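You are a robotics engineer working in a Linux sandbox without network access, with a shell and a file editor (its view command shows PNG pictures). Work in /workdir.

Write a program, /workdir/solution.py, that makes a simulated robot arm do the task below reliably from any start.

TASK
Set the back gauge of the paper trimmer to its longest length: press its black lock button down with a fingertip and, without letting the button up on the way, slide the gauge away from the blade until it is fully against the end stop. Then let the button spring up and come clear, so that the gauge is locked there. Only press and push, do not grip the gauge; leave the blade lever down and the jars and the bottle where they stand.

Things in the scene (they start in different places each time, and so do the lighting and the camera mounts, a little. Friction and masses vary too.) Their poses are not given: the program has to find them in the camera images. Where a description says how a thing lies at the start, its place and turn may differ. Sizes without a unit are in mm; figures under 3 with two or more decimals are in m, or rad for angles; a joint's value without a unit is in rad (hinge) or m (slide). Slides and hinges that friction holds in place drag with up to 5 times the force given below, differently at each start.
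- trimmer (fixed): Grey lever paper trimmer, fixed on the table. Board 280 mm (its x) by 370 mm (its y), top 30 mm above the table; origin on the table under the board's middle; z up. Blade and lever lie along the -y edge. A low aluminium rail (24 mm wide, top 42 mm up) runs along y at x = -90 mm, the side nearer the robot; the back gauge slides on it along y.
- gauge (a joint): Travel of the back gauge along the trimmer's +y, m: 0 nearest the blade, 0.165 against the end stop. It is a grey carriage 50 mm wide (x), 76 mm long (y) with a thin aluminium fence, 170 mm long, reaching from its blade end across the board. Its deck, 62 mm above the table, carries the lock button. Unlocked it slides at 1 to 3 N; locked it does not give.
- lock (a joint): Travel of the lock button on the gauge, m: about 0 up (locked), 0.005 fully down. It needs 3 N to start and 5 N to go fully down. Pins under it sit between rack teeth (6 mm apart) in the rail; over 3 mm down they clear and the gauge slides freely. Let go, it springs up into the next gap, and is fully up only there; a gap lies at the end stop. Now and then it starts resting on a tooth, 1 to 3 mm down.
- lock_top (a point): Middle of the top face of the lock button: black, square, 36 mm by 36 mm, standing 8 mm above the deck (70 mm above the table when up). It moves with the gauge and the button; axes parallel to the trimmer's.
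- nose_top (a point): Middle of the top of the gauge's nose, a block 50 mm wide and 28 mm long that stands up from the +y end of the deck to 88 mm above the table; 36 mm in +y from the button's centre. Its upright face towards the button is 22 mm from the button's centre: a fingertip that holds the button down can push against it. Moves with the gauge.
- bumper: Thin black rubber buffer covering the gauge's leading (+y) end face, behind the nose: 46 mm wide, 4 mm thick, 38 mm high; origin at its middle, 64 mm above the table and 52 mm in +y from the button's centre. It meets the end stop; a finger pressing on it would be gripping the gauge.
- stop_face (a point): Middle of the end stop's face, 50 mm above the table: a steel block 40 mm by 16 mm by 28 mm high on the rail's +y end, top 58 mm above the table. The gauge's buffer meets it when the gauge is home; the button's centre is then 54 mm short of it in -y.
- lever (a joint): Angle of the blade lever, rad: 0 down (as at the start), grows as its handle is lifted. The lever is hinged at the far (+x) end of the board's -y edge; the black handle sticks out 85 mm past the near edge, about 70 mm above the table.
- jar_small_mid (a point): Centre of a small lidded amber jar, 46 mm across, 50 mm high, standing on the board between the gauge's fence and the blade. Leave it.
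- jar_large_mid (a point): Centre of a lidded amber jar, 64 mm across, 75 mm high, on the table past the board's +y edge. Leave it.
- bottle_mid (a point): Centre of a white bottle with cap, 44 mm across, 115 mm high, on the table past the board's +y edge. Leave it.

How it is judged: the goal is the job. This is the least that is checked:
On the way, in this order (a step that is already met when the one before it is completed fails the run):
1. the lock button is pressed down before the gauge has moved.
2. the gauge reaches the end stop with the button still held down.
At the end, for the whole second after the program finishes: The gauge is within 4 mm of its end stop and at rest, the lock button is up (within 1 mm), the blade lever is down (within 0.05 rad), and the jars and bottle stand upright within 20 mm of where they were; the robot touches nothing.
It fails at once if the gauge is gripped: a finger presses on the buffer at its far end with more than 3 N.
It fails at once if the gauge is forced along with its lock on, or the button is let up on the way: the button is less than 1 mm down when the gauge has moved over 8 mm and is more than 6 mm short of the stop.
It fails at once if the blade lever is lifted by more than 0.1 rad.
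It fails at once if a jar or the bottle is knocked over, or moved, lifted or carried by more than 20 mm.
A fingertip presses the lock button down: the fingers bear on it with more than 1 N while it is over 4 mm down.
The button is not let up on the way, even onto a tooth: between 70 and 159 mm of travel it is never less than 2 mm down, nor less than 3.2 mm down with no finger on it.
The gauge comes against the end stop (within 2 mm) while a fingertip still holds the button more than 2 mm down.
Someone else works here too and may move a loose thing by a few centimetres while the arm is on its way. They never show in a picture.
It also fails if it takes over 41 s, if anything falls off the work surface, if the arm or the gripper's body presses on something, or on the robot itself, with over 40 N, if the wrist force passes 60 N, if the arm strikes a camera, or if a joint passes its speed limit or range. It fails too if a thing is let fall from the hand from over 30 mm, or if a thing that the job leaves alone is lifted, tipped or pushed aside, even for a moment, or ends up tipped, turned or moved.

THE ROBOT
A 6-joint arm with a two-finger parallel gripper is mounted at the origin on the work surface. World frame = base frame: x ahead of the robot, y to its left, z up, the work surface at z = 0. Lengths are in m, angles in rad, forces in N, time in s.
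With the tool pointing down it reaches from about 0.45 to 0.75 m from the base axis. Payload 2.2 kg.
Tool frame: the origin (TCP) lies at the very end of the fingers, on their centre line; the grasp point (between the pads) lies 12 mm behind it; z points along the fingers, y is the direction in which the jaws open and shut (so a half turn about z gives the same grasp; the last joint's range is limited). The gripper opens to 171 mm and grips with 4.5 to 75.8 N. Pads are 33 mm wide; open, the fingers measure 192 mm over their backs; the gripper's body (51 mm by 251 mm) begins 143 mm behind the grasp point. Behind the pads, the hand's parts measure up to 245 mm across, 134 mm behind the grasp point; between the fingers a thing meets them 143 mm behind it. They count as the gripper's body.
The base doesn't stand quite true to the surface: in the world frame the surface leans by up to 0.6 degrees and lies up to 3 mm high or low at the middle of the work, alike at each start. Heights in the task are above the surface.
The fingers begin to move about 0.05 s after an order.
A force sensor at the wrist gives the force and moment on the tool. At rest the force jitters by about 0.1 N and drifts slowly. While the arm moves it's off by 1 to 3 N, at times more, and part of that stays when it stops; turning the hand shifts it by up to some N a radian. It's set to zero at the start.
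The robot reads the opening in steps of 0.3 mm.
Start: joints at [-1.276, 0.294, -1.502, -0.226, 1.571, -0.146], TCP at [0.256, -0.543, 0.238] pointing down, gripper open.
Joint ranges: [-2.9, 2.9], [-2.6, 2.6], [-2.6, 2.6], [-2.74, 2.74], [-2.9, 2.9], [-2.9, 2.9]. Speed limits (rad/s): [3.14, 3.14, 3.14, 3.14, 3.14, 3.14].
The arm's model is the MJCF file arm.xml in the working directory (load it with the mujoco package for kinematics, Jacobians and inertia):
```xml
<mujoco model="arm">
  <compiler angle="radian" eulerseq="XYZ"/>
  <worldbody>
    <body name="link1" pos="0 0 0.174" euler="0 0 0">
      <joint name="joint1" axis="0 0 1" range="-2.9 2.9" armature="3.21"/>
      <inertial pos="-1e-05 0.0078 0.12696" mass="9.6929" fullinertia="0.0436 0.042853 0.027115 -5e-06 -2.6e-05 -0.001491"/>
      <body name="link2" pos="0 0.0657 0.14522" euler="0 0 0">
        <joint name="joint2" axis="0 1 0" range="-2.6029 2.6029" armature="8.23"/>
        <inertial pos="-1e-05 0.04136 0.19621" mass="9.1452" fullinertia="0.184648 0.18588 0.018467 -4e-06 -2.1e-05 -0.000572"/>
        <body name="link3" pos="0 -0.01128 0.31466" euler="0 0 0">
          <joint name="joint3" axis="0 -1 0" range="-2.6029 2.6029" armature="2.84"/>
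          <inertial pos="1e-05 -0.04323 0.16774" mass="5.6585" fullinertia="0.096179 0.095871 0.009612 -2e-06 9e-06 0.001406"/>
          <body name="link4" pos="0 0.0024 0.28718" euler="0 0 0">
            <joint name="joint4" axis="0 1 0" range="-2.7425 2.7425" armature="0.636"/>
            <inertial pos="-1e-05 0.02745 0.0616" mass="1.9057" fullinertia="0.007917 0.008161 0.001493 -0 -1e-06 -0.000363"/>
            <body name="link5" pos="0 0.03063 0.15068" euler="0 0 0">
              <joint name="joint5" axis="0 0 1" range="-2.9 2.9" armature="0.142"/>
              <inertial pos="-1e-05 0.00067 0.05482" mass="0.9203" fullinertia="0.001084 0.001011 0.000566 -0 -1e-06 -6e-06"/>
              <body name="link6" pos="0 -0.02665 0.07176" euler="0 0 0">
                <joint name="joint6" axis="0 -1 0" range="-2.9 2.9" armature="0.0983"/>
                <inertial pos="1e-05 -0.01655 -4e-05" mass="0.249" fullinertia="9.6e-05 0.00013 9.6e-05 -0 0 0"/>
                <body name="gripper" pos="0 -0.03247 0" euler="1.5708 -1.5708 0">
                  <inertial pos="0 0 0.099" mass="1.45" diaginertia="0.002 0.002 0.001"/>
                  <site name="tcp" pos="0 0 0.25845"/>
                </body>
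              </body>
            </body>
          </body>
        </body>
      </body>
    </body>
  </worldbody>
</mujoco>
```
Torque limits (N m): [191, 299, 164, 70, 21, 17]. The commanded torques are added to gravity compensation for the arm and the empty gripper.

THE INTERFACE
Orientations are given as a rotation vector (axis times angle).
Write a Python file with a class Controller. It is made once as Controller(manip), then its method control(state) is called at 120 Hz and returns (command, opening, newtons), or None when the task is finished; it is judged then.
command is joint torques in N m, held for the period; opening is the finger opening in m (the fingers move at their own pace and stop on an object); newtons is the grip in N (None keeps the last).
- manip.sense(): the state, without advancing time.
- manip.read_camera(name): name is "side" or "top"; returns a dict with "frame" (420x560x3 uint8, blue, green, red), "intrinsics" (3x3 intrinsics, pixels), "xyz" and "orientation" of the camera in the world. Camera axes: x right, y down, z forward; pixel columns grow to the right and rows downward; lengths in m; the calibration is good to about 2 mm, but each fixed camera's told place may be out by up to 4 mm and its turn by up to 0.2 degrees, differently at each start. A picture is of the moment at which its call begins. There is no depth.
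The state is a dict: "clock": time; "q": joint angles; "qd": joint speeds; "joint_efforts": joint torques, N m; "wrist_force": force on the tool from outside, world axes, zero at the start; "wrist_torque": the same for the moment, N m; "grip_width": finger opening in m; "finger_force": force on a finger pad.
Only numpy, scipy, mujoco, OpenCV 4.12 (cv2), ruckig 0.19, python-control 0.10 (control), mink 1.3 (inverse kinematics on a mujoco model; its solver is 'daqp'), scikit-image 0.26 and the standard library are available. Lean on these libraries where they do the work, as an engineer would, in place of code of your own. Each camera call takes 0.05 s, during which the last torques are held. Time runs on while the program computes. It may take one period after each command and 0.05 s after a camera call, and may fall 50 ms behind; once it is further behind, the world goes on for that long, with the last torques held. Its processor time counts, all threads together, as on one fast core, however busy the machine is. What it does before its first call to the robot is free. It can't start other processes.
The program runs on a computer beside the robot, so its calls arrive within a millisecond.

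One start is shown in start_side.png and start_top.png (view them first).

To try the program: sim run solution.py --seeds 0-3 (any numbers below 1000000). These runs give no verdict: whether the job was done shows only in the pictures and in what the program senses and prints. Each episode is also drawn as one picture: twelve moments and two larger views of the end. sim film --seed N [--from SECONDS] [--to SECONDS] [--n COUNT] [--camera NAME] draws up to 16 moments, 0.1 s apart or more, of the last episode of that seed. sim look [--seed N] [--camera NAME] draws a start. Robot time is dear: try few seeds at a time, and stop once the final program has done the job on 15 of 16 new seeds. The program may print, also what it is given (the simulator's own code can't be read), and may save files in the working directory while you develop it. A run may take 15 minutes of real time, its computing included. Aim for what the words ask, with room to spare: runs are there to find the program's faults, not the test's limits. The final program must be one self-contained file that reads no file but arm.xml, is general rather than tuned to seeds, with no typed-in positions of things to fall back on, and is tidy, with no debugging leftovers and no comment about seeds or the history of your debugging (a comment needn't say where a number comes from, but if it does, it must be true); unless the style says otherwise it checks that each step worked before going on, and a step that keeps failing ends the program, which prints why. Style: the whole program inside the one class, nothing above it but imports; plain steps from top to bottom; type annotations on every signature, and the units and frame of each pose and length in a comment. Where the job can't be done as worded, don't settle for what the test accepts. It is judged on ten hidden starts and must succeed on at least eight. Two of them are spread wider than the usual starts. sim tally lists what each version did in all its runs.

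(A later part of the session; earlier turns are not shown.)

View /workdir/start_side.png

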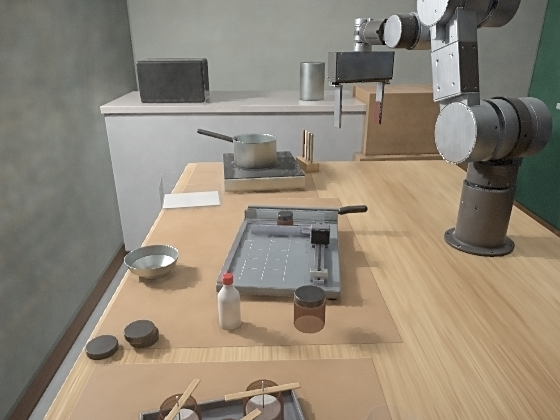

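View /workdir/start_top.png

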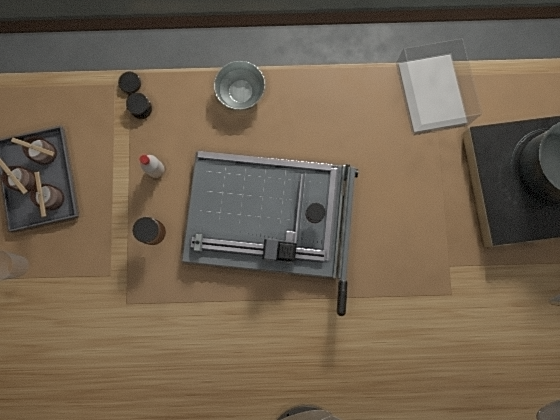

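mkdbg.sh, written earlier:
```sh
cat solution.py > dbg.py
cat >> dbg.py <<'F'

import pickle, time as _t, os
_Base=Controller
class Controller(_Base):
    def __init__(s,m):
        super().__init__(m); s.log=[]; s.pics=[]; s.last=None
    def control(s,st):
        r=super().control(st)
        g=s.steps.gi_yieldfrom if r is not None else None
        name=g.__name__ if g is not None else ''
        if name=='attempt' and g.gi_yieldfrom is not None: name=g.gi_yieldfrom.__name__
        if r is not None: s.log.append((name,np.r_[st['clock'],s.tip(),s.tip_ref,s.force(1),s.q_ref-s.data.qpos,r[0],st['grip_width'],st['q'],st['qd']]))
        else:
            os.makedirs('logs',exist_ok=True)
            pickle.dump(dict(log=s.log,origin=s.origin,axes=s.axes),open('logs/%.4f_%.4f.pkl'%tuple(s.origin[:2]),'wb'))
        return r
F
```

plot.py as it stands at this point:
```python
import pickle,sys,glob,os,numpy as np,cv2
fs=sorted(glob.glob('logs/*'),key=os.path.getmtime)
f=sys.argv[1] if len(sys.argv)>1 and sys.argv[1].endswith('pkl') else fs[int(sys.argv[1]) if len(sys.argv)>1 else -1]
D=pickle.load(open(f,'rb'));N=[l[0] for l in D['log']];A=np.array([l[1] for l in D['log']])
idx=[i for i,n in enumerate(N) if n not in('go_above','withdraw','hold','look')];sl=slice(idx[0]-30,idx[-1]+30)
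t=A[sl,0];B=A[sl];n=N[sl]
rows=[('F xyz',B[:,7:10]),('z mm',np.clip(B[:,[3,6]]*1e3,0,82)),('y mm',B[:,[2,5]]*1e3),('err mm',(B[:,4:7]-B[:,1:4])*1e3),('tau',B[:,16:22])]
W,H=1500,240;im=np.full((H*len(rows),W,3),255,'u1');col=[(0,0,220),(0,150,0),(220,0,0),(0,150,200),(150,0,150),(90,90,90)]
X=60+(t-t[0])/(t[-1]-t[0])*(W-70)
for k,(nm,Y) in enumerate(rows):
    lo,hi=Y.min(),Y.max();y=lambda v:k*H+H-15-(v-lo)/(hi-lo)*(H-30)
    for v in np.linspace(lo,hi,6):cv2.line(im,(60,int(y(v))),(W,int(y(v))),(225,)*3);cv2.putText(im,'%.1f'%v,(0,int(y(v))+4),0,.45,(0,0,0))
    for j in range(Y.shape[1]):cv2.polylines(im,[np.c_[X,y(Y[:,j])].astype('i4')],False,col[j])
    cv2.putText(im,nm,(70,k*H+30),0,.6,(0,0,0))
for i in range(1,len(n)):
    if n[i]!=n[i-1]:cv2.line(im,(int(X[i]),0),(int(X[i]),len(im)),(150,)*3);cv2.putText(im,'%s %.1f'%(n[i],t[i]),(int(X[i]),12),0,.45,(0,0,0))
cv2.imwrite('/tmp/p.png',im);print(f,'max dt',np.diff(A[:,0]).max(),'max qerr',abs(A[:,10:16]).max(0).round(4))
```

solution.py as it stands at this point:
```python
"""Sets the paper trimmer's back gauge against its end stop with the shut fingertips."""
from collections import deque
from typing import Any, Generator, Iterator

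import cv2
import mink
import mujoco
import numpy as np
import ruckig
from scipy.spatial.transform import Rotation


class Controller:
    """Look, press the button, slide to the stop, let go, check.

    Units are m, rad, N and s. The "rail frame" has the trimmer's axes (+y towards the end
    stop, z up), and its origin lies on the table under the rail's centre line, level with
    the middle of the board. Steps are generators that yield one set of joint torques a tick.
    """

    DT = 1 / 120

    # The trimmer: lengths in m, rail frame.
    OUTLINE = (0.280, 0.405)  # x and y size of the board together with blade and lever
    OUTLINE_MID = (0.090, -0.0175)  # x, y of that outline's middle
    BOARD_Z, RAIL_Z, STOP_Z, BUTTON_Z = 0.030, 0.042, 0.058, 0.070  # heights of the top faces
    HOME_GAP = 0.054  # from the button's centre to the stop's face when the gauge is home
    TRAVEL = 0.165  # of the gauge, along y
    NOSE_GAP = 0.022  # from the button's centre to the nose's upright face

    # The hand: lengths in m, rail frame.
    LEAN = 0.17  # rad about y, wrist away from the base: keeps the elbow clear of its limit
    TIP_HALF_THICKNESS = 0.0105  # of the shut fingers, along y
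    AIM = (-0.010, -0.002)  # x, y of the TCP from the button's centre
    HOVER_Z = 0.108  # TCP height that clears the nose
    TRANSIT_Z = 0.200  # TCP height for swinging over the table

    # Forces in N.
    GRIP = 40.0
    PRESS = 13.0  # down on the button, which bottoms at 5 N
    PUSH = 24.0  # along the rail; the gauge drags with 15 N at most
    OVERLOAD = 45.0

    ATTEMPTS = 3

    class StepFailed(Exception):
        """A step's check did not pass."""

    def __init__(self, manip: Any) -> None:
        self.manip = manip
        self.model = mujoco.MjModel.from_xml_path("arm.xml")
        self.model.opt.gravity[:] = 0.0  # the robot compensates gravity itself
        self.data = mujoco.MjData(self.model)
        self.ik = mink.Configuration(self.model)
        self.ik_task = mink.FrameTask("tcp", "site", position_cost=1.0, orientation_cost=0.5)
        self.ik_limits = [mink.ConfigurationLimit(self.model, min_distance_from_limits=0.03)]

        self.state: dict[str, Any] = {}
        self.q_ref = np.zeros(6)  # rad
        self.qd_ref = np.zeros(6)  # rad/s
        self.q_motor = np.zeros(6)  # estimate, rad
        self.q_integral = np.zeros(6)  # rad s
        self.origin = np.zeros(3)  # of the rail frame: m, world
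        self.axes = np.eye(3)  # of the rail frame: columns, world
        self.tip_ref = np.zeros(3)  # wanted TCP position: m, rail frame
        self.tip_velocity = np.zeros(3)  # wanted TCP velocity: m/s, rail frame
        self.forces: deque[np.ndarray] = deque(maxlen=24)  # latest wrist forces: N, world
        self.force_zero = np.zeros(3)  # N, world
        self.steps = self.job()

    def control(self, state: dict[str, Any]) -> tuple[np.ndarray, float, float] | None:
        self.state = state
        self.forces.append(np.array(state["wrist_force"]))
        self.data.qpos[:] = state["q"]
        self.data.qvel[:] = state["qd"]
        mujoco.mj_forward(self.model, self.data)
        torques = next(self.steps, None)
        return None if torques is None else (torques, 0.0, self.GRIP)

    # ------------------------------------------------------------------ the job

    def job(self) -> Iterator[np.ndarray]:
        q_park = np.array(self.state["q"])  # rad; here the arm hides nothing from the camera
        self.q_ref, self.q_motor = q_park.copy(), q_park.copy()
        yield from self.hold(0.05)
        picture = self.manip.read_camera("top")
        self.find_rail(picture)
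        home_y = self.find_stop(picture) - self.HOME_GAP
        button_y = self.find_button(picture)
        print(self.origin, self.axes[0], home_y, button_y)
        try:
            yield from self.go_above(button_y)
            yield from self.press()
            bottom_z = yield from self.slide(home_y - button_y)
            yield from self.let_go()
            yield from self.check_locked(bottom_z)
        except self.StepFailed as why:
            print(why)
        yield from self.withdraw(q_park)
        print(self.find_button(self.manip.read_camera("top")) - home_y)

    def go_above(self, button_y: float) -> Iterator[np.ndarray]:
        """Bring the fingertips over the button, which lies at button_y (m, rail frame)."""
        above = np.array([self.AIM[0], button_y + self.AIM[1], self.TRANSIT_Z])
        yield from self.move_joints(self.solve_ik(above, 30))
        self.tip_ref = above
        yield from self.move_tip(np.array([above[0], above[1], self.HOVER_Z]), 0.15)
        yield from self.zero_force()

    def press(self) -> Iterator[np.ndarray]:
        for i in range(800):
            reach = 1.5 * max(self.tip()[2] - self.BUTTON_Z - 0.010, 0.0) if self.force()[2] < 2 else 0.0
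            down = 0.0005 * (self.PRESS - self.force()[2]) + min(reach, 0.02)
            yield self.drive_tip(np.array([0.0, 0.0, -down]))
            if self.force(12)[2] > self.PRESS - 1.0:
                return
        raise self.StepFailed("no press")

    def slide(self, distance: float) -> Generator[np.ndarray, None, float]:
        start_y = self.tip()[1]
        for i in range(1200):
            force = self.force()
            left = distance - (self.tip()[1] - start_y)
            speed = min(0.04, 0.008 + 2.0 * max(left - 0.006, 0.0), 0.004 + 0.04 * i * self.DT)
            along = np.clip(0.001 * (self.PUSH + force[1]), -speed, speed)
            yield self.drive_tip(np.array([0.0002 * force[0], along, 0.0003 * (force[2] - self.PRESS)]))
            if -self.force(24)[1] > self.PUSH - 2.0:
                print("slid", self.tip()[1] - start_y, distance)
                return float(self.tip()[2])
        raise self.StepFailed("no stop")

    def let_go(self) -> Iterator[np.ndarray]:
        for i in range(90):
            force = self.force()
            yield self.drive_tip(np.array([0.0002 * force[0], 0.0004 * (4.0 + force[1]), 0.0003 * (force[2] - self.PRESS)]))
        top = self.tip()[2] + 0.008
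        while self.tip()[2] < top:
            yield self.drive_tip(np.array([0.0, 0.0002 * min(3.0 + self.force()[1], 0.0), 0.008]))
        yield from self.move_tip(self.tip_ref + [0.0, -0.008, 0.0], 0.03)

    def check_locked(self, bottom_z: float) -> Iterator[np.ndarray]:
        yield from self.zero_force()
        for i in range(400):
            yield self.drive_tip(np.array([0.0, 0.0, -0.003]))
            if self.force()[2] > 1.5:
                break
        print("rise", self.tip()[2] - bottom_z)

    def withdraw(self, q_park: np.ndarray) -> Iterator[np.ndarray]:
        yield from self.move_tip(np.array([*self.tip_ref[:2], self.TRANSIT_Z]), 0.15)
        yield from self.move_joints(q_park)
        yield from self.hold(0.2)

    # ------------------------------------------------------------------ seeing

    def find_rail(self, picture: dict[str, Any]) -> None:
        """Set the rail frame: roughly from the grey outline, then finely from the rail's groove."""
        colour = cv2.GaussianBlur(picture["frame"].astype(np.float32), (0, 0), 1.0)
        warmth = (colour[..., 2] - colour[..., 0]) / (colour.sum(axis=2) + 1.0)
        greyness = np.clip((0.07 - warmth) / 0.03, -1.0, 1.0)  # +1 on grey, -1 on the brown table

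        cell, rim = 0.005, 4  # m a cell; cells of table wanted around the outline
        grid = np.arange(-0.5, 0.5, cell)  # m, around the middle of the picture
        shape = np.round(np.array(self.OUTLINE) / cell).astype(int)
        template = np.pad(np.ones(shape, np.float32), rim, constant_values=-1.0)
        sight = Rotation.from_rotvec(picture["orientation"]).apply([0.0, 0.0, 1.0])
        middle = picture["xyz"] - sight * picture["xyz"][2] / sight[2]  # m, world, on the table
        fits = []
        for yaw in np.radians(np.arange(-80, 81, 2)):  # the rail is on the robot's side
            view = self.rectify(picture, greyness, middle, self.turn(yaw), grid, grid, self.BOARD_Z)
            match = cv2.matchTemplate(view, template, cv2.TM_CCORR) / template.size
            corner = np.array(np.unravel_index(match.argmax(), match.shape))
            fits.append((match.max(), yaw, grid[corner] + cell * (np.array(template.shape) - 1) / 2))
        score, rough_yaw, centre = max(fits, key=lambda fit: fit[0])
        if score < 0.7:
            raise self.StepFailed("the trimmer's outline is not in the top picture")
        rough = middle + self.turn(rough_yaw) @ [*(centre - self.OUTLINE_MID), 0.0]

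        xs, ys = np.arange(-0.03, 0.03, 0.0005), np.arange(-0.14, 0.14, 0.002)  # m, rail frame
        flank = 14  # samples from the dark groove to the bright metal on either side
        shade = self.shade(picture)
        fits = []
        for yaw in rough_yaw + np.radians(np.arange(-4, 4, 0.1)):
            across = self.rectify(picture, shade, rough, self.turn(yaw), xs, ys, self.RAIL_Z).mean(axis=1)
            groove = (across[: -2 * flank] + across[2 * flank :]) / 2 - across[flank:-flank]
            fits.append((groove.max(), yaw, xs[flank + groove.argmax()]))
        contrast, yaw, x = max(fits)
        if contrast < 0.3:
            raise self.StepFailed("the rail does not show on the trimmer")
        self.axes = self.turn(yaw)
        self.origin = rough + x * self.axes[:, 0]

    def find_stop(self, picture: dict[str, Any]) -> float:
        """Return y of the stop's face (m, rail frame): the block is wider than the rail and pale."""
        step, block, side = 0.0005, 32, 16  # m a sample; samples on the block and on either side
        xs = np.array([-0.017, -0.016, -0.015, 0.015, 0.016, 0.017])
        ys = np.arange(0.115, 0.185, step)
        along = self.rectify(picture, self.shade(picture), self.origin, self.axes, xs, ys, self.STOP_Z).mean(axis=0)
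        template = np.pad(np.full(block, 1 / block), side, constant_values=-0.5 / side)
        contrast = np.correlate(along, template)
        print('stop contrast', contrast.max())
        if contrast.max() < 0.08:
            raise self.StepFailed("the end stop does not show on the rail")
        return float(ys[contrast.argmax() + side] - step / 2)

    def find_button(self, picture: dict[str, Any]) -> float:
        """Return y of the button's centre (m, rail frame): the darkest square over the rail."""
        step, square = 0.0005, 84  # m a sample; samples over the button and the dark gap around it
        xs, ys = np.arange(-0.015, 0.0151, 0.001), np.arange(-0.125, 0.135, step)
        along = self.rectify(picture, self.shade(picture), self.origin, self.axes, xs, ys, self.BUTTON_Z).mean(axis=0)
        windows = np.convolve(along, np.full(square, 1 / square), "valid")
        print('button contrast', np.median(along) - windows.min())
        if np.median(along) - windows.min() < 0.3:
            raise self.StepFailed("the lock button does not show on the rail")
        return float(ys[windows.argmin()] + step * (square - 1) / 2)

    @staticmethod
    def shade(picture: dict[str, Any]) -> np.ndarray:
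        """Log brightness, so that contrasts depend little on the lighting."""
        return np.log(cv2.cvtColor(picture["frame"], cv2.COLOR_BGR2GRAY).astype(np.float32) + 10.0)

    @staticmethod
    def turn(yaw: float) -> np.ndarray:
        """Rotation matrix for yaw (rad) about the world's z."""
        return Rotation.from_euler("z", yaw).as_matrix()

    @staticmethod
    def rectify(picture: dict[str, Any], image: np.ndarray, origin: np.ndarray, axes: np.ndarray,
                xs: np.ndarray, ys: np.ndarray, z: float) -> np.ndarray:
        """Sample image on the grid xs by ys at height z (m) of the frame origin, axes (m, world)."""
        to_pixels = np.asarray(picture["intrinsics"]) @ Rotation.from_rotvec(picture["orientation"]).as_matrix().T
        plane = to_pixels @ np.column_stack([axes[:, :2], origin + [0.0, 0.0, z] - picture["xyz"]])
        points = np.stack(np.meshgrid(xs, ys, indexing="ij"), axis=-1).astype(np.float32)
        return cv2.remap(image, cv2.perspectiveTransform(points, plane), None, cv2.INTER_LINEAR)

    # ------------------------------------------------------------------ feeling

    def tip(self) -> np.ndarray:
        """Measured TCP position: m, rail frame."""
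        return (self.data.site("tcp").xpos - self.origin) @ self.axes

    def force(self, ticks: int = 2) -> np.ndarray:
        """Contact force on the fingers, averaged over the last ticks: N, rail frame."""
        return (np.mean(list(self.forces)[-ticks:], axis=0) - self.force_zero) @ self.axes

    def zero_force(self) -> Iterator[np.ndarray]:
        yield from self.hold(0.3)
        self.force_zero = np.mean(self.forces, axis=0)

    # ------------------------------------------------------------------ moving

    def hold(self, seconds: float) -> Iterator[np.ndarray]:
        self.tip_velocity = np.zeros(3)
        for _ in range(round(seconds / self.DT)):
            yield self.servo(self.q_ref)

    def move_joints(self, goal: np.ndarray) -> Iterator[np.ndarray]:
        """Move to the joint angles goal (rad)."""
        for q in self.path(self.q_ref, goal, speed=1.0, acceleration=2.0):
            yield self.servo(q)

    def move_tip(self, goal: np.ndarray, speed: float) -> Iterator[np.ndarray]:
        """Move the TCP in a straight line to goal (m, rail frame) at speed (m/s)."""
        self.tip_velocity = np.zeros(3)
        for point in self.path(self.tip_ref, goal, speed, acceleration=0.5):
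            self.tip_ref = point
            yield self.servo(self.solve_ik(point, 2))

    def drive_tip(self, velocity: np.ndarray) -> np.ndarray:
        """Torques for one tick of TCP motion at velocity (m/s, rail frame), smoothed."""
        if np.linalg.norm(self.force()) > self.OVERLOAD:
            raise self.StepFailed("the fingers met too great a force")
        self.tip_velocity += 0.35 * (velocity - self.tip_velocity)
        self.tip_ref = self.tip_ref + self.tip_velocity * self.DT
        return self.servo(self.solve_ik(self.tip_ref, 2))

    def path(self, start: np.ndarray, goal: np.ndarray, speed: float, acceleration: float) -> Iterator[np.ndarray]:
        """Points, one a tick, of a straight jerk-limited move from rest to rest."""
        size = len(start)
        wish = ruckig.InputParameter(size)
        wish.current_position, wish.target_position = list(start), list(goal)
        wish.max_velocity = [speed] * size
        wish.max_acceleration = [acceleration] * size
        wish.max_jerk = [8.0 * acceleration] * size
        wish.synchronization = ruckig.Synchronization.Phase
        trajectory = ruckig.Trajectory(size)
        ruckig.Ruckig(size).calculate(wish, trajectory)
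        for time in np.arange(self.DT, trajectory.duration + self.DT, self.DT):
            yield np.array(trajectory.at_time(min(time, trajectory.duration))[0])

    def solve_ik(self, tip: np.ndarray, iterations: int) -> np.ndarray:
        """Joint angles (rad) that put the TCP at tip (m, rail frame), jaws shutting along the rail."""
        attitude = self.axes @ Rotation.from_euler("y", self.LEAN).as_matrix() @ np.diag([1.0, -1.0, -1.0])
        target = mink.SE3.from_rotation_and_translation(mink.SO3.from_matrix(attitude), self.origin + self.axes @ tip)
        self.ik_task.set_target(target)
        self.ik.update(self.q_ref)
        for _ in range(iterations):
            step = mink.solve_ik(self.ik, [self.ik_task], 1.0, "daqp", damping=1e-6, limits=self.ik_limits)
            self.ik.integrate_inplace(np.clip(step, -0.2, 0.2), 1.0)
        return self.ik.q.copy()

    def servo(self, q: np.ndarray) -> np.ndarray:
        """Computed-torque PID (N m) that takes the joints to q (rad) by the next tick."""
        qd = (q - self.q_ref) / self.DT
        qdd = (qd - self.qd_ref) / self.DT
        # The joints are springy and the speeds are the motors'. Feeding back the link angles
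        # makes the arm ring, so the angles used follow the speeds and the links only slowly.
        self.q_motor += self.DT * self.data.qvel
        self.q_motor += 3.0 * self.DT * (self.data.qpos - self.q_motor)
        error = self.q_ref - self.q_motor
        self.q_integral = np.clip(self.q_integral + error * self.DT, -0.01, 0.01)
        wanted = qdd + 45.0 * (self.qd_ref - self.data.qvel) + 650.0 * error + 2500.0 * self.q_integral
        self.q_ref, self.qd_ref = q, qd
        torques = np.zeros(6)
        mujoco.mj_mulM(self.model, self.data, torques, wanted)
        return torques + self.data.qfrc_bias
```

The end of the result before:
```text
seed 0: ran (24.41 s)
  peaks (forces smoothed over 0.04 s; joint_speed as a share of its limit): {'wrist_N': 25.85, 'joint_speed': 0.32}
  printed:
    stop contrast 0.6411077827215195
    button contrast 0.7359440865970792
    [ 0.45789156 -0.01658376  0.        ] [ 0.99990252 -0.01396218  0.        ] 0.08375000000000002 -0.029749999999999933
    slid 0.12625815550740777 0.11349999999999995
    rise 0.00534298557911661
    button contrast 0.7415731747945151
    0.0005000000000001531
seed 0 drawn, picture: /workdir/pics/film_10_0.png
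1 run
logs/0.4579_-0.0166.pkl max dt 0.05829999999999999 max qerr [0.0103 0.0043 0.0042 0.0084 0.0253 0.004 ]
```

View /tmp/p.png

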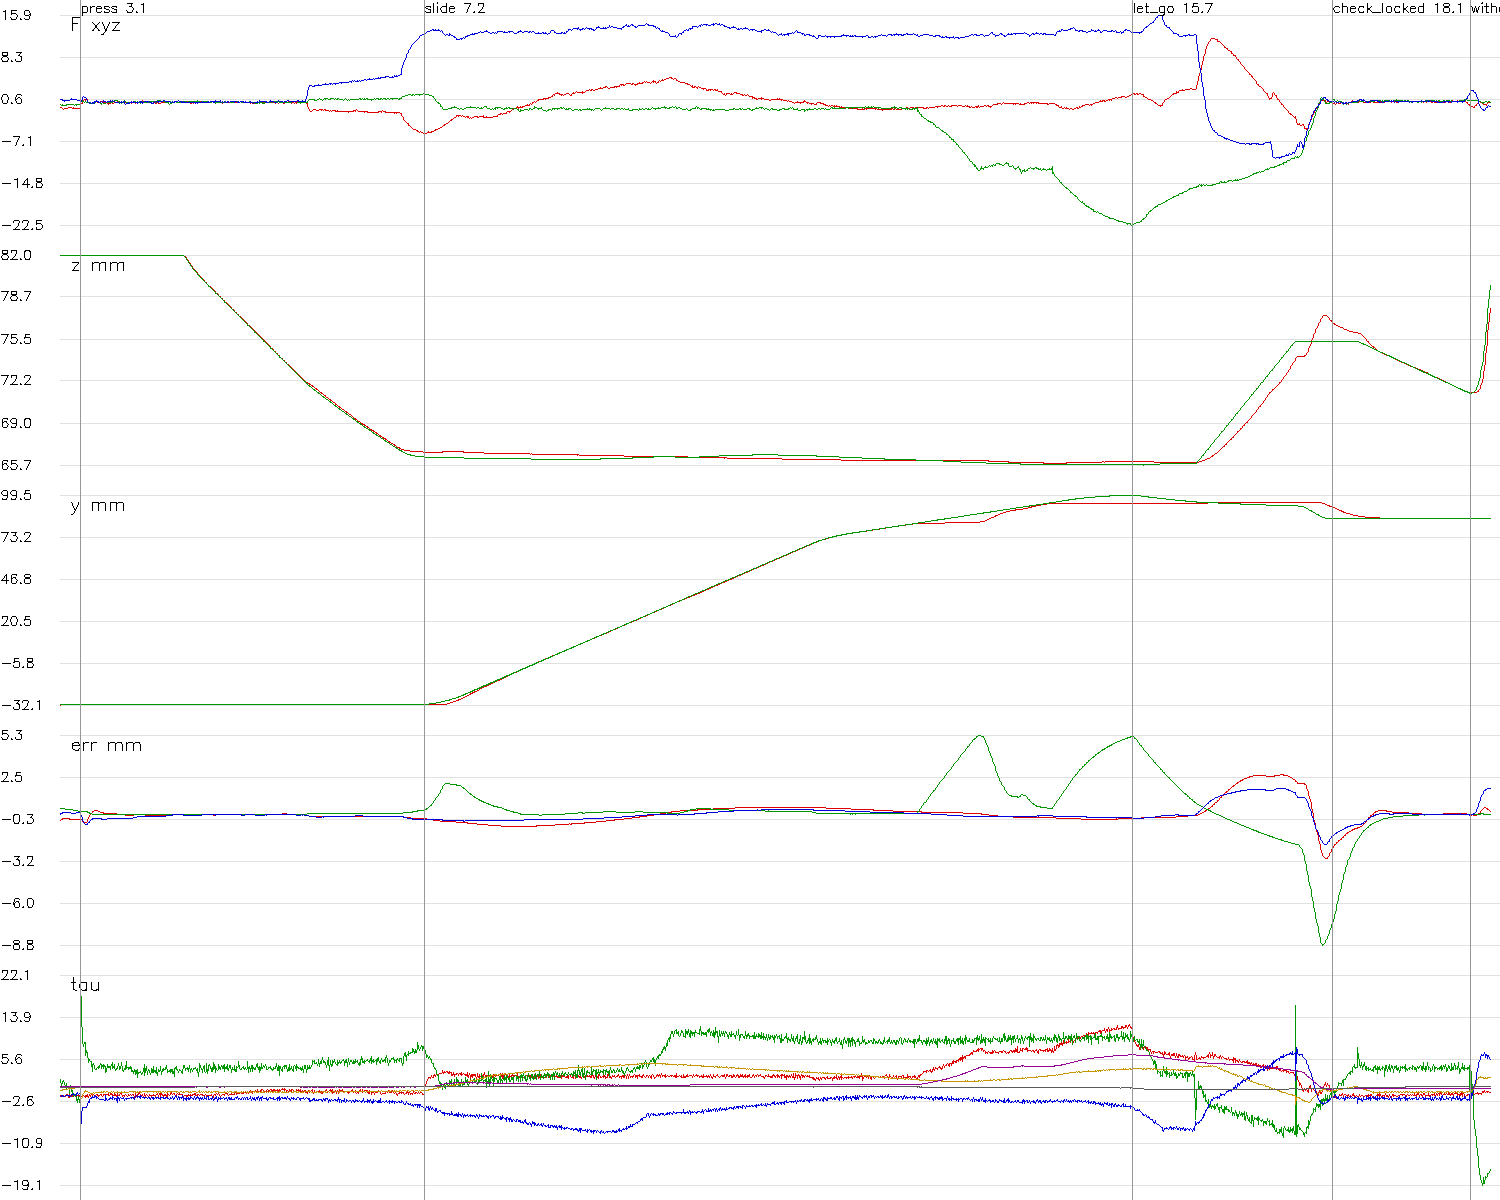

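```bash
cd /workdir; cat > solution.py <<'E'
from collections import deque
from typing import Any, Generator, Iterator

import cv2
import mink
import mujoco
import numpy as np
import ruckig
from scipy.spatial.transform import Rotation


class Controller:
    """Sets the paper trimmer's back gauge against its end stop with the shut fingertips.

    Units are m, rad, N and s. The "rail frame" has the trimmer's axes (+y towards the end
    stop, z up); its origin lies on the table under the rail's centre line, level with the
    middle of the board. Steps are generators that yield one set of joint torques a tick.
    """

    DT = 1 / 120  # s

    # The trimmer: lengths in m, rail frame.
    OUTLINE = (0.280, 0.405)  # x and y size of the board together with blade and lever
    OUTLINE_MID = (0.090, -0.0175)  # x, y of that outline's middle
    BOARD_Z, RAIL_Z, STOP_Z, BUTTON_Z = 0.030, 0.042, 0.058, 0.070  # heights of the top faces
    HOME_GAP = 0.054  # y from the button's centre to the stop's face when the gauge is home
    NOSE_GAP = 0.022  # y from the button's centre to the nose's upright face
    STROKE = 0.005  # z travel of the button

    # The hand: lengths in m, rail frame.
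    LEAN = 0.17  # rad about y, wrist away from the base: keeps the elbow clear of its limit
    TIP_HALF_THICKNESS = 0.0105  # of the shut fingers, along y
    AIM = (-0.013, -0.002)  # x, y of the TCP from the button's centre: the tips' low edge meets its middle
    HOVER_Z = 0.105  # TCP height that clears the nose
    TRANSIT_Z = 0.190  # TCP height for swinging over the table

    # Forces in N.
    GRIP = 40.0  # holds the empty fingers shut
    TOUCH = 1.5  # felt by the wrist, but too little to move the button
    PRESS = 13.0  # down on the button, which bottoms at 5 N
    PUSH = 24.0  # along the rail; the gauge drags with 15 N at most
    REST = 3.0  # keeps the gauge against the stop while the button rises
    OVERLOAD = 45.0

    # Stiffness (N m/rad) and damping (N m s/rad) added to the light wrist joints.
    WRIST_STIFFNESS = np.array([0.0, 0.0, 0.0, 300.0, 200.0, 40.0])
    WRIST_DAMPING = np.array([0.0, 0.0, 0.0, 4.0, 1.5, 0.5])

    ATTEMPTS = 3
    LATEST_ATTEMPT = 22.0  # s; one begun later might not end in the time allowed

    class StepFailed(Exception):
        """A step's check did not pass."""

    def __init__(self, manip: Any) -> None:
        self.manip = manip
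        self.model = mujoco.MjModel.from_xml_path("arm.xml")
        self.model.opt.gravity[:] = 0.0  # the robot compensates gravity itself
        self.data = mujoco.MjData(self.model)
        self.ik = mink.Configuration(self.model)
        self.ik_task = mink.FrameTask("tcp", "site", position_cost=1.0, orientation_cost=0.5)
        self.ik_limits = [mink.ConfigurationLimit(self.model, min_distance_from_limits=0.03)]

        self.clock = 0.0  # s
        self.q_park = np.zeros(6)  # rad; the start pose, where the arm does not hide the trimmer
        self.q_ref = np.zeros(6)  # wanted joint angles, rad
        self.qd_ref = np.zeros(6)  # wanted joint speeds, rad/s
        self.q_motor = np.zeros(6)  # estimated motor angles, rad
        self.origin = np.zeros(3)  # of the rail frame: m, world
        self.axes = np.eye(3)  # of the rail frame: columns, world
        self.home_y: float | None = None  # button's centre with the gauge home: m, rail frame
        self.tip_ref = np.zeros(3)  # wanted TCP position: m, rail frame
        self.tip_velocity = np.zeros(3)  # wanted TCP velocity: m/s, rail frame
        self.forces: deque[np.ndarray] = deque(maxlen=24)  # latest wrist forces: N, world
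        self.force_zero = np.zeros(3)  # N, world
        self.steps = self.job()

    def control(self, state: dict[str, Any]) -> tuple[np.ndarray, float, float] | None:
        self.clock = state["clock"]
        self.forces.append(np.array(state["wrist_force"]))
        self.data.qpos[:] = state["q"]
        self.data.qvel[:] = state["qd"]
        mujoco.mj_forward(self.model, self.data)
        torques = next(self.steps, None)
        return None if torques is None else (torques, 0.0, self.GRIP)

    # ------------------------------------------------------------------ the job

    def job(self) -> Iterator[np.ndarray]:
        self.q_park, self.q_ref, self.q_motor = (self.data.qpos.copy() for _ in range(3))
        for number in range(1, self.ATTEMPTS + 1):
            try:
                yield from self.attempt()
                print("Done: the gauge is locked against its end stop.")
                return
            except self.StepFailed as why:
                print(f"Attempt {number} failed: {why}.")
            yield from self.withdraw()
            if self.clock > self.LATEST_ATTEMPT:
                print("Giving up: no time for another attempt.")
                return
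        print("Giving up: every attempt failed.")

    def attempt(self) -> Iterator[np.ndarray]:
        button_y = yield from self.look()
        yield from self.go_above(button_y)
        yield from self.press()
        yield from self.slide()
        bottom_z = yield from self.let_go()
        yield from self.check_locked(bottom_z)
        yield from self.withdraw()
        yield from self.check_home()

    def look(self) -> Generator[np.ndarray, None, float]:
        """Return y of the button's centre (m, rail frame). The fixed parts are found only once."""
        yield from self.hold(0.1)
        picture = self.manip.read_camera("top")
        if self.home_y is None:
            self.find_rail(picture)
            self.home_y = self.find_stop(picture) - self.HOME_GAP
        return self.find_button(picture)

    def go_above(self, button_y: float) -> Iterator[np.ndarray]:
        """Bring the fingertips over the button, which lies at button_y (m, rail frame)."""
        x, y = self.AIM[0], button_y + self.AIM[1]  # m, rail frame
        for along in np.linspace(y, self.home_y + self.NOSE_GAP, 4):
            self.solve_ik(np.array([x, along, self.BUTTON_Z - self.STROKE]), 30)
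            if np.linalg.norm(self.ik_task.compute_error(self.ik)) > 0.001:
                raise self.StepFailed("the gauge's path is out of the arm's reach")
        self.tip_ref = np.array([x, y, self.TRANSIT_Z])
        yield from self.move_joints(self.solve_ik(self.tip_ref, 30))
        yield from self.move_tip(np.array([x, y, self.HOVER_Z]), 0.15)
        yield from self.zero_force()
        if np.linalg.norm(self.tip() - self.tip_ref) > 0.004:
            raise self.StepFailed("the fingertips did not arrive over the button")

    def press(self) -> Iterator[np.ndarray]:
        """Come down on the button until it bottoms; check that it was the button that gave."""
        touch_z = yield from self.touch_down(self.BUTTON_Z + 0.008, 0.010)
        if touch_z > self.BUTTON_Z + 0.012:
            raise self.StepFailed("the fingertips met something above the button")
        for _ in self.ticks(3.0, "the button did not bottom"):
            force = self.force()
            yield self.drive_tip(np.array([0.0004 * force[0], 0.0, 0.0007 * (force[2] - self.PRESS)]))
            if self.force(12)[2] > self.PRESS - 1.5:
                break
        if touch_z - self.tip()[2] < 0.0012:  # resting on a tooth, it has as little as 2 mm to go
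            raise self.StepFailed("what the fingertips pressed did not give like the button")

    def slide(self) -> Iterator[np.ndarray]:
        """Push along the rail with the button held down until the gauge will go no further."""
        stall_y = self.home_y + self.NOSE_GAP - self.TIP_HALF_THICKNESS  # TCP on the nose: m, rail frame
        for elapsed in self.ticks(12.0, "the gauge did not come to a stop"):
            force = self.force()
            left = max(self.home_y - 0.008 - self.tip()[1], 0.0)  # m before the stop may be met
            speed = min(0.05, 0.005 + 0.08 * elapsed, 0.02 + 2.0 * left)
            speed *= np.clip((force[2] - 6.0) / 3.0, 0.0, 1.0)  # waits if the press slackens
            yield self.hold_button(min(0.003 * (self.PUSH + force[1]), speed))
            if self.tip()[1] > stall_y + 0.02:
                raise self.StepFailed("the fingertips passed the end of the travel without meeting the stop")
            if -self.force(24)[1] > self.PUSH - 2.0:
                break
        if self.tip()[1] < stall_y - 0.014:  # allows for the camera's error
            raise self.StepFailed("the gauge jammed short of the end stop")

    def let_go(self) -> Generator[np.ndarray, None, float]:
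        """Ease the push and lift off the button. Return the TCP's z on it when down (m, rail frame)."""
        for _ in self.ticks(3.0, "the push on the nose did not ease"):
            yield self.hold_button(0.002 * (self.REST + self.force()[1]))
            if -self.force(6)[1] < self.REST + 1.0:
                break
        bottom_z = float(self.tip()[2])
        for _ in self.ticks(3.0, "the fingertips did not lift off the button"):
            force = self.force()
            yield self.drive_tip(np.array([0.0004 * force[0], 0.002 * min(self.REST + force[1], 0.0), 0.012]))
            if self.tip()[2] > bottom_z + self.STROKE + 0.002:
                break
        yield from self.move_tip(self.tip_ref - [0.0, 0.007, 0.0], 0.05)  # back from the nose
        return bottom_z

    def check_locked(self, bottom_z: float) -> Iterator[np.ndarray]:
        """Feel lightly for the button: it must stand a full stroke above bottom_z (m, rail frame)."""
        yield from self.zero_force()
        top_z = yield from self.touch_down(self.tip()[2], 0.005)
        if top_z - bottom_z < self.STROKE - 0.0008:
            raise self.StepFailed("the button did not spring fully up")

    def withdraw(self) -> Iterator[np.ndarray]:
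        """Rise straight up and swing back to the start pose, unless already there."""
        if np.allclose(self.q_ref, self.q_park):
            return
        yield from self.move_tip(np.array([*self.tip()[:2], self.TRANSIT_Z]), 0.15)
        yield from self.move_joints(self.q_park)

    def check_home(self) -> Iterator[np.ndarray]:
        """See that the gauge has stayed at the stop."""
        button_y = yield from self.look()
        if abs(button_y - self.home_y) > 0.004:
            raise self.StepFailed(f"the gauge is seen {1000 * (self.home_y - button_y):.0f} mm short of the stop")

    # ------------------------------------------------------------------ seeing

    def find_rail(self, picture: dict[str, Any]) -> None:
        """Set the rail frame: roughly from the grey outline, then finely from the rail's groove."""
        colour = cv2.GaussianBlur(picture["frame"].astype(np.float32), (0, 0), 1.0)
        warmth = (colour[..., 2] - colour[..., 0]) / (colour.sum(axis=2) + 1.0)
        greyness = np.clip((0.07 - warmth) / 0.03, -1.0, 1.0)  # +1 on grey, -1 on the brown table

        cell, rim = 0.005, 4  # m a cell; cells of table wanted around the outline
        grid = np.arange(-0.5, 0.5, cell)  # m, around the middle of the picture
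        shape = np.round(np.array(self.OUTLINE) / cell).astype(int)
        template = np.pad(np.ones(shape, np.float32), rim, constant_values=-1.0)
        sight = Rotation.from_rotvec(picture["orientation"]).apply([0.0, 0.0, 1.0])
        middle = picture["xyz"] - sight * picture["xyz"][2] / sight[2]  # m, world, on the table
        fits = []
        for yaw in np.radians(np.arange(-80, 81, 2)):  # the rail is on the robot's side
            view = self.rectify(picture, greyness, middle, self.turn(yaw), grid, grid, self.BOARD_Z)
            match = cv2.matchTemplate(view, template, cv2.TM_CCORR) / template.size
            corner = np.array(np.unravel_index(match.argmax(), match.shape))
            fits.append((match.max(), yaw, grid[corner] + cell * (np.array(template.shape) - 1) / 2))
        score, rough_yaw, centre = max(fits)
        if score < 0.7:
            raise self.StepFailed("the trimmer's outline is not in the top picture")
        rough = middle + self.turn(rough_yaw) @ [*(centre - self.OUTLINE_MID), 0.0]  # origin: m, world

        xs, ys = np.arange(-0.03, 0.03, 0.0005), np.arange(-0.14, 0.14, 0.002)  # m, rail frame
        flank = 14  # samples from the dark groove to the bright metal on either side
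        shade = self.shade(picture)
        fits = []
        for yaw in rough_yaw + np.radians(np.arange(-4, 4, 0.1)):
            across = self.rectify(picture, shade, rough, self.turn(yaw), xs, ys, self.RAIL_Z).mean(axis=1)
            groove = (across[: -2 * flank] + across[2 * flank :]) / 2 - across[flank:-flank]
            fits.append((groove.max(), yaw, xs[flank + groove.argmax()]))
        contrast, yaw, x = max(fits)
        if contrast < 0.3:
            raise self.StepFailed("the rail does not show on the trimmer")
        self.axes = self.turn(yaw)
        self.origin = rough + x * self.axes[:, 0]

    def find_stop(self, picture: dict[str, Any]) -> float:
        """Return y of the stop's face (m, rail frame): the block is pale and wider than the rail."""
        step, block, side = 0.0005, 32, 16  # m a sample; samples on the block and on either side
        xs = np.array([-0.017, -0.016, -0.015, 0.015, 0.016, 0.017])  # m, rail frame
        ys = np.arange(0.110, 0.182, step)  # m, rail frame: the rail's +y end
        along = self.rectify(picture, self.shade(picture), self.origin, self.axes, xs, ys, self.STOP_Z).mean(axis=0)
        template = np.pad(np.full(block, 1 / block), side, constant_values=-0.5 / side)
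        contrast = np.correlate(along, template)
        if contrast.max() < 0.12:
            raise self.StepFailed("the end stop does not show on the rail")
        return float(ys[contrast.argmax() + side] - step / 2)

    def find_button(self, picture: dict[str, Any]) -> float:
        """Return y of the button's centre (m, rail frame): the darkest square over the rail."""
        step, square = 0.0005, 84  # m a sample; samples over the button and the dark gap around it
        xs, ys = np.linspace(-0.015, 0.015, 31), np.arange(-0.125, 0.135, step)  # m, rail frame
        along = self.rectify(picture, self.shade(picture), self.origin, self.axes, xs, ys, self.BUTTON_Z).mean(axis=0)
        windows = np.convolve(along, np.full(square, 1 / square), "valid")
        if np.median(along) - windows.min() < 0.25:
            raise self.StepFailed("the lock button does not show on the rail")
        return float(ys[windows.argmin()] + step * (square - 1) / 2)

    @staticmethod
    def shade(picture: dict[str, Any]) -> np.ndarray:
        """Log brightness, so that contrasts depend little on the lighting."""
        return np.log(cv2.cvtColor(picture["frame"], cv2.COLOR_BGR2GRAY).astype(np.float32) + 10.0)

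    @staticmethod
    def turn(yaw: float) -> np.ndarray:
        """Rotation matrix for yaw (rad) about the world's z."""
        return Rotation.from_euler("z", yaw).as_matrix()

    @staticmethod
    def rectify(picture: dict[str, Any], image: np.ndarray, origin: np.ndarray, axes: np.ndarray,
                xs: np.ndarray, ys: np.ndarray, z: float) -> np.ndarray:
        """Sample image on the grid xs by ys at height z (m) in the frame at origin (m, world) with axes."""
        to_pixels = np.asarray(picture["intrinsics"]) @ Rotation.from_rotvec(picture["orientation"]).as_matrix().T
        plane = to_pixels @ np.column_stack([axes[:, :2], origin + [0.0, 0.0, z] - picture["xyz"]])
        points = np.stack(np.meshgrid(xs, ys, indexing="ij"), axis=-1).astype(np.float32)
        return cv2.remap(image, cv2.perspectiveTransform(points, plane), None, cv2.INTER_LINEAR)

    # ------------------------------------------------------------------ feeling

    def tip(self) -> np.ndarray:
        """Measured TCP position: m, rail frame."""
        return (self.data.site("tcp").xpos - self.origin) @ self.axes

    def force(self, ticks: int = 2) -> np.ndarray:
        """Contact force on the fingers, averaged over the last ticks: N, rail frame."""
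        return (np.mean(list(self.forces)[-ticks:], axis=0) - self.force_zero) @ self.axes

    def zero_force(self) -> Iterator[np.ndarray]:
        """Stand still, touching nothing, and take the wrist's reading as zero."""
        yield from self.hold(0.3)
        self.force_zero = np.mean(self.forces, axis=0)

    def touch_down(self, slow_z: float, speed: float) -> Generator[np.ndarray, None, float]:
        """Descend, at speed (m/s) below slow_z, to the first touch; return its TCP z (m, rail frame)."""
        for elapsed in self.ticks(5.0, "the fingertips did not get down to the button"):
            z = float(self.tip()[2])
            if self.force(3)[2] > self.TOUCH:
                return z
            if z < self.BUTTON_Z - 0.012:
                raise self.StepFailed("the button is not under the fingertips")
            down = min(speed + 3.0 * max(z - slow_z, 0.0), 0.03, 0.1 * elapsed)
            yield self.drive_tip(np.array([0.0, 0.0, -down]))

    def hold_button(self, speed: float) -> np.ndarray:
        """Torques for one tick at speed (m/s) along the rail, pressing down and giving way sideways."""
        force = self.force()
        return self.drive_tip(np.array([0.0004 * force[0], speed, 0.0005 * (force[2] - self.PRESS)]))

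    def ticks(self, seconds: float, why: str) -> Iterator[float]:
        """Count off the elapsed time (s) tick by tick; the step fails with why if it runs out."""
        yield from np.arange(0.0, seconds, self.DT)
        raise self.StepFailed(why)

    # ------------------------------------------------------------------ moving

    def hold(self, seconds: float) -> Iterator[np.ndarray]:
        for _ in range(round(seconds / self.DT)):
            yield self.servo(self.q_ref)

    def move_joints(self, goal: np.ndarray) -> Iterator[np.ndarray]:
        """Move to the joint angles goal (rad)."""
        for q in self.path(self.q_ref, np.zeros(6), goal, speed=1.2, acceleration=2.2):
            yield self.servo(q)

    def move_tip(self, goal: np.ndarray, speed: float) -> Iterator[np.ndarray]:
        """Move the TCP to goal (m, rail frame) at speed (m/s)."""
        velocity, self.tip_velocity = self.tip_velocity, np.zeros(3)
        for point in self.path(self.tip_ref, velocity, goal, speed, acceleration=0.5):
            self.tip_ref = point
            yield self.servo(self.solve_ik(point, 2))

    def drive_tip(self, velocity: np.ndarray) -> np.ndarray:
        """Torques for one tick of TCP motion at velocity (m/s, rail frame), smoothed."""
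        if np.linalg.norm(self.force()) > self.OVERLOAD:
            raise self.StepFailed("the fingers met too great a force")
        self.tip_velocity = self.tip_velocity + 0.35 * (velocity - self.tip_velocity)
        self.tip_ref = self.tip_ref + self.tip_velocity * self.DT
        return self.servo(self.solve_ik(self.tip_ref, 2))

    def path(self, start: np.ndarray, velocity: np.ndarray, goal: np.ndarray,
             speed: float, acceleration: float) -> Iterator[np.ndarray]:
        """Points, one a tick, of a jerk-limited move to rest at goal, in the units and frame of start."""
        size = len(start)
        wish = ruckig.InputParameter(size)
        wish.current_position, wish.current_velocity = list(start), list(velocity)
        wish.target_position = list(goal)
        wish.max_velocity = [speed] * size
        wish.max_acceleration = [acceleration] * size
        wish.max_jerk = [6.0 * acceleration] * size
        wish.synchronization = ruckig.Synchronization.Phase
        trajectory = ruckig.Trajectory(size)
        ruckig.Ruckig(size).calculate(wish, trajectory)
        for time in np.arange(self.DT, trajectory.duration + self.DT, self.DT):
            yield np.array(trajectory.at_time(min(time, trajectory.duration))[0])

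    def solve_ik(self, tip: np.ndarray, iterations: int) -> np.ndarray:
        """Joint angles (rad) that put the TCP at tip (m, rail frame), jaws shutting along the rail."""
        attitude = self.axes @ Rotation.from_euler("y", self.LEAN).as_matrix() @ np.diag([1.0, -1.0, -1.0])
        position = self.origin + self.axes @ tip  # m, world
        self.ik_task.set_target(mink.SE3.from_rotation_and_translation(mink.SO3.from_matrix(attitude), position))
        self.ik.update(self.q_ref)
        for _ in range(iterations):
            step = mink.solve_ik(self.ik, [self.ik_task], 1.0, "daqp", damping=1e-6, limits=self.ik_limits)
            self.ik.integrate_inplace(np.clip(step, -0.2, 0.2), 1.0)
        return self.ik.q.copy()

    def servo(self, q: np.ndarray) -> np.ndarray:
        """Computed-torque PD (N m) that takes the joints to q (rad) by the next tick."""
        # The joints are springy. Stiff feedback on the measured angles makes the arm ring, so
        # the angles fed back follow the measured speeds and drift only slowly to the measured angles.
        self.q_motor += self.DT * self.data.qvel
        self.q_motor += 3.0 * self.DT * (self.data.qpos - self.q_motor)
        qd = (q - self.q_ref) / self.DT
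        error, rate_error = self.q_ref - self.q_motor, self.qd_ref - self.data.qvel
        acceleration = (qd - self.qd_ref) / self.DT + 45.0 * rate_error + 650.0 * error
        self.q_ref, self.qd_ref = q, qd
        torques = np.zeros(6)
        mujoco.mj_mulM(self.model, self.data, torques, acceleration)
        return torques + self.data.qfrc_bias + self.WRIST_STIFFNESS * error + self.WRIST_DAMPING * rate_error
E
cat >> mkdbg.sh <<'E'
cat >> dbg.py <<'F'
    def touch_down(s,a,b):
        z=yield from super().touch_down(a,b); s.tz=z; return z
    def press(s):
        yield from super().press(); print('touch z %.1f stroke %.1f'%(s.tz*1e3,(s.tz-s.tip()[2])*1e3),end=' | ')
    def slide(s):
        n=len(s.log); y0=s.tip()[1]
        yield from super().slide()
        A=np.array([l[1] for l in s.log[n:]]); mid=A[(A[:,2]>y0+.04)&(A[:,2]<s.home_y-.015)]
        z=A[:,3]-np.polyval(np.polyfit(A[:,2],A[:,3],1),A[:,2])
        print('travel %.0f stall err %.1f drag %.1f Fz %.1f..%.1f |Fx|<%.1f zdev %.2f'%((s.tip()[1]-y0)*1e3,(s.tip()[1]-s.home_y-.0115)*1e3,-np.median(mid[:,8]) if len(mid) else 0,A[:,9].min(),A[:,9].max(),abs(A[:,7]).max(),abs(z).max()*1e3),end=' | ')
    def check_locked(s,b):
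        try: yield from super().check_locked(b)
        finally: print('rise %.2f'%((s.tz-b)*1e3),end=' | ')
    def find_button(s,p):
        y=super().find_button(p); s.pics.append(p)
        pickle.dump(s.pics,open('shots/%.4f_%.4f.pkl'%tuple(s.origin[:2]),'wb'))
        print('org',s.origin[:2].round(3),'yaw %.2f to home %.1f'%(np.arctan2(s.axes[1,0],s.axes[0,0]),(s.home_y-y)*1e3),end=' | '); return y
F
E
mkdir -p shots; sed -i "s/'hold','look')/'hold','look','check_home')/" plot.py; sh mkdbg.sh; sim run dbg.py --seeds 1; python plot.py
```

View /tmp/p.png

```text
seed 1: ran (17.94 s, 0.05 s of it while the program computed)
  peaks (forces smoothed over 0.04 s; joint_speed as a share of its limit): {'wrist_N': 27.19, 'joint_speed': 0.39}
  printed:
    org [0.486 0.028] yaw -0.09 to home 136.0 | touch z 71.8 stroke 5.2 | travel 147 stall err -2.5 drag 1.5 Fz 10.2..16.9 |Fx|<4.5 zdev 0.10 | rise 5.45 | org [0.486 0.028] yaw -0.09 to home -1.5 | Done: the gauge is locked against its end stop.
seed 1 drawn, picture: /workdir/pics/film_11_1.png
1 run
logs/0.4863_0.0282.pkl max dt 0.10830000000000001 max qerr [0.0128 0.0039 0.0049 0.0076 0.0243 0.0041]
```

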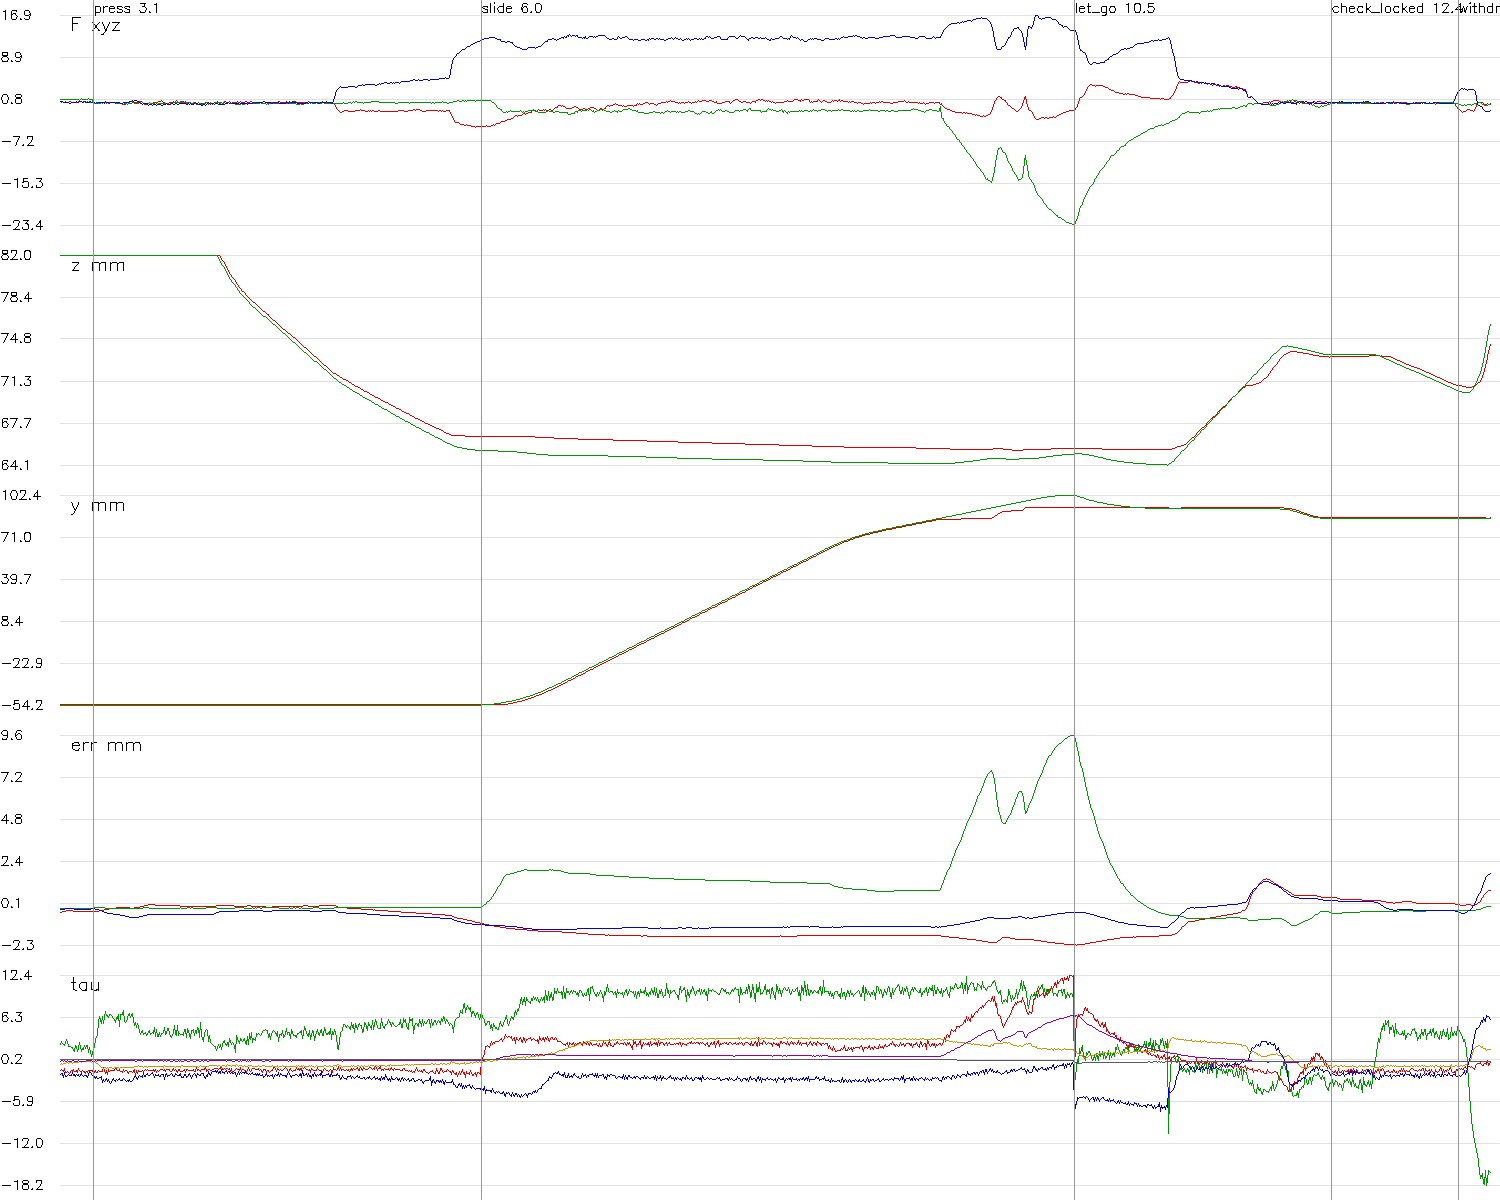

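```bash
cd /workdir; python - <<'E'
s=open('solution.py').read()
def rep(a,b):
    global s
    assert s.count(a)==1,a
    s=s.replace(a,b)
rep('''        stall_y = self.home_y + self.NOSE_GAP - self.TIP_HALF_THICKNESS  # TCP on the nose: m, rail frame
''','''        arrival_y = self.home_y + self.AIM[1]  # TCP: m, rail frame; further on once it slips to the nose
''')
rep("max(self.home_y - 0.008 - self.tip()[1], 0.0)","max(arrival_y - 0.006 - self.tip()[1], 0.0)")
rep("> stall_y + 0.02:","> arrival_y + self.NOSE_GAP + 0.01:")
rep("< stall_y - 0.014:  # allows for the camera's error","< arrival_y - 0.005:")
rep("    TIP_HALF_THICKNESS = 0.0105  # of the shut fingers, along y\n","")
rep("self.hold_button(0.002 * (self.REST + self.force()[1]))","self.hold_button(max(0.002 * (self.REST + self.force()[1]), -0.015))")
rep('''        yield from self.move_tip(self.tip_ref - [0.0, 0.007, 0.0], 0.05)  # back from the nose
''','''        clear_of_nose = np.array([self.tip_ref[0], self.home_y + self.AIM[1], self.tip_ref[2]])  # m, rail frame
        yield from self.move_tip(clear_of_nose, 0.05)
''')
open('solution.py','w').write(s)
E
sh mkdbg.sh; sim run dbg.py --seeds 2-7
```

```text
seed 2: ran (17.86 s, 0.05 s of it while the program computed)
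  peaks (forces smoothed over 0.04 s; joint_speed as a share of its limit): {'wrist_N': 26.77, 'joint_speed': 0.39}
  printed:
    org [ 0.437 -0.013] yaw 0.07 to home 123.0 | touch z 69.1 stroke 2.3 | travel 137 stall err 0.8 drag 3.0 Fz 8.6..13.6 |Fx|<4.3 zdev 0.10 | rise 5.52 | org [ 0.437 -0.013] yaw 0.07 to home -0.0 | Done: the gauge is locked against its end stop.
seed 3: ran (18.17 s)
  peaks (forces smoothed over 0.04 s; joint_speed as a share of its limit): {'wrist_N': 27.62, 'joint_speed': 0.39}
  printed:
    org [ 0.482 -0.045] yaw -0.34 to home 145.0 | touch z 72.3 stroke 5.2 | travel 161 stall err 2.2 drag 3.2 Fz 7.4..18.4 |Fx|<5.2 zdev 0.16 | rise 5.49 | org [ 0.482 -0.045] yaw -0.34 to home -0.5 | Done: the gauge is locked against its end stop.
seed 4: ran (17.66 s, 0.05 s of it while the program computed)
  peaks (forces smoothed over 0.04 s; joint_speed as a share of its limit): {'wrist_N': 27.5, 'joint_speed': 0.39}
  printed:
    org [0.438 0.03 ] yaw -0.25 to home 121.0 | touch z 68.9 stroke 2.3 | travel 133 stall err -1.6 drag 3.8 Fz 5.6..18.9 |Fx|<5.4 zdev 0.24 | rise 5.46 | org [0.438 0.03 ] yaw -0.25 to home -1.5 | Done: the gauge is locked against its end stop.
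seed 5: ran (18.69 s)
  peaks (forces smoothed over 0.04 s; joint_speed as a share of its limit): {'wrist_N': 26.83, 'joint_speed': 0.39}
  printed:
    org [0.422 0.087] yaw 0.29 to home 146.0 | touch z 68.7 stroke 2.4 | travel 161 stall err 1.1 drag 1.2 Fz 11.0..13.4 |Fx|<3.9 zdev 0.10 | rise 5.51 | org [0.422 0.087] yaw 0.29 to home -0.5 | Done: the gauge is locked against its end stop.
seed 6: ran (17.47 s)
  peaks (forces smoothed over 0.04 s; joint_speed as a share of its limit): {'wrist_N': 27.56, 'joint_speed': 0.39}
  printed:
    org [0.468 0.017] yaw -0.18 to home 105.5 | touch z 68.8 stroke 2.3 | travel 119 stall err 0.1 drag 2.0 Fz 7.8..18.1 |Fx|<5.4 zdev 0.11 | rise 5.47 | org [0.468 0.017] yaw -0.18 to home 0.5 | Done: the gauge is locked against its end stop.
seed 7: ran (18.56 s)
  peaks (forces smoothed over 0.04 s; joint_speed as a share of its limit): {'wrist_N': 30.39, 'joint_speed': 0.39}
  printed:
    org [0.497 0.085] yaw -0.37 to home 136.5 | touch z 71.4 stroke 5.2 | travel 152 stall err 1.5 drag 2.9 Fz 4.4..23.0 |Fx|<9.2 zdev 0.49 | rise 5.42 | org [0.497 0.085] yaw -0.37 to home -1.0 | Done: the gauge is locked against its end stop.
seed 2 drawn, picture: /workdir/pics/film_17_2.png
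seed 3 drawn, picture: /workdir/pics/film_17_3.png
seed 4 drawn, picture: /workdir/pics/film_17_4.png
seed 5 drawn, picture: /workdir/pics/film_17_5.png
seed 6 drawn, picture: /workdir/pics/film_17_6.png
seed 7 drawn, picture: /workdir/pics/film_17_7.png
6 run
```

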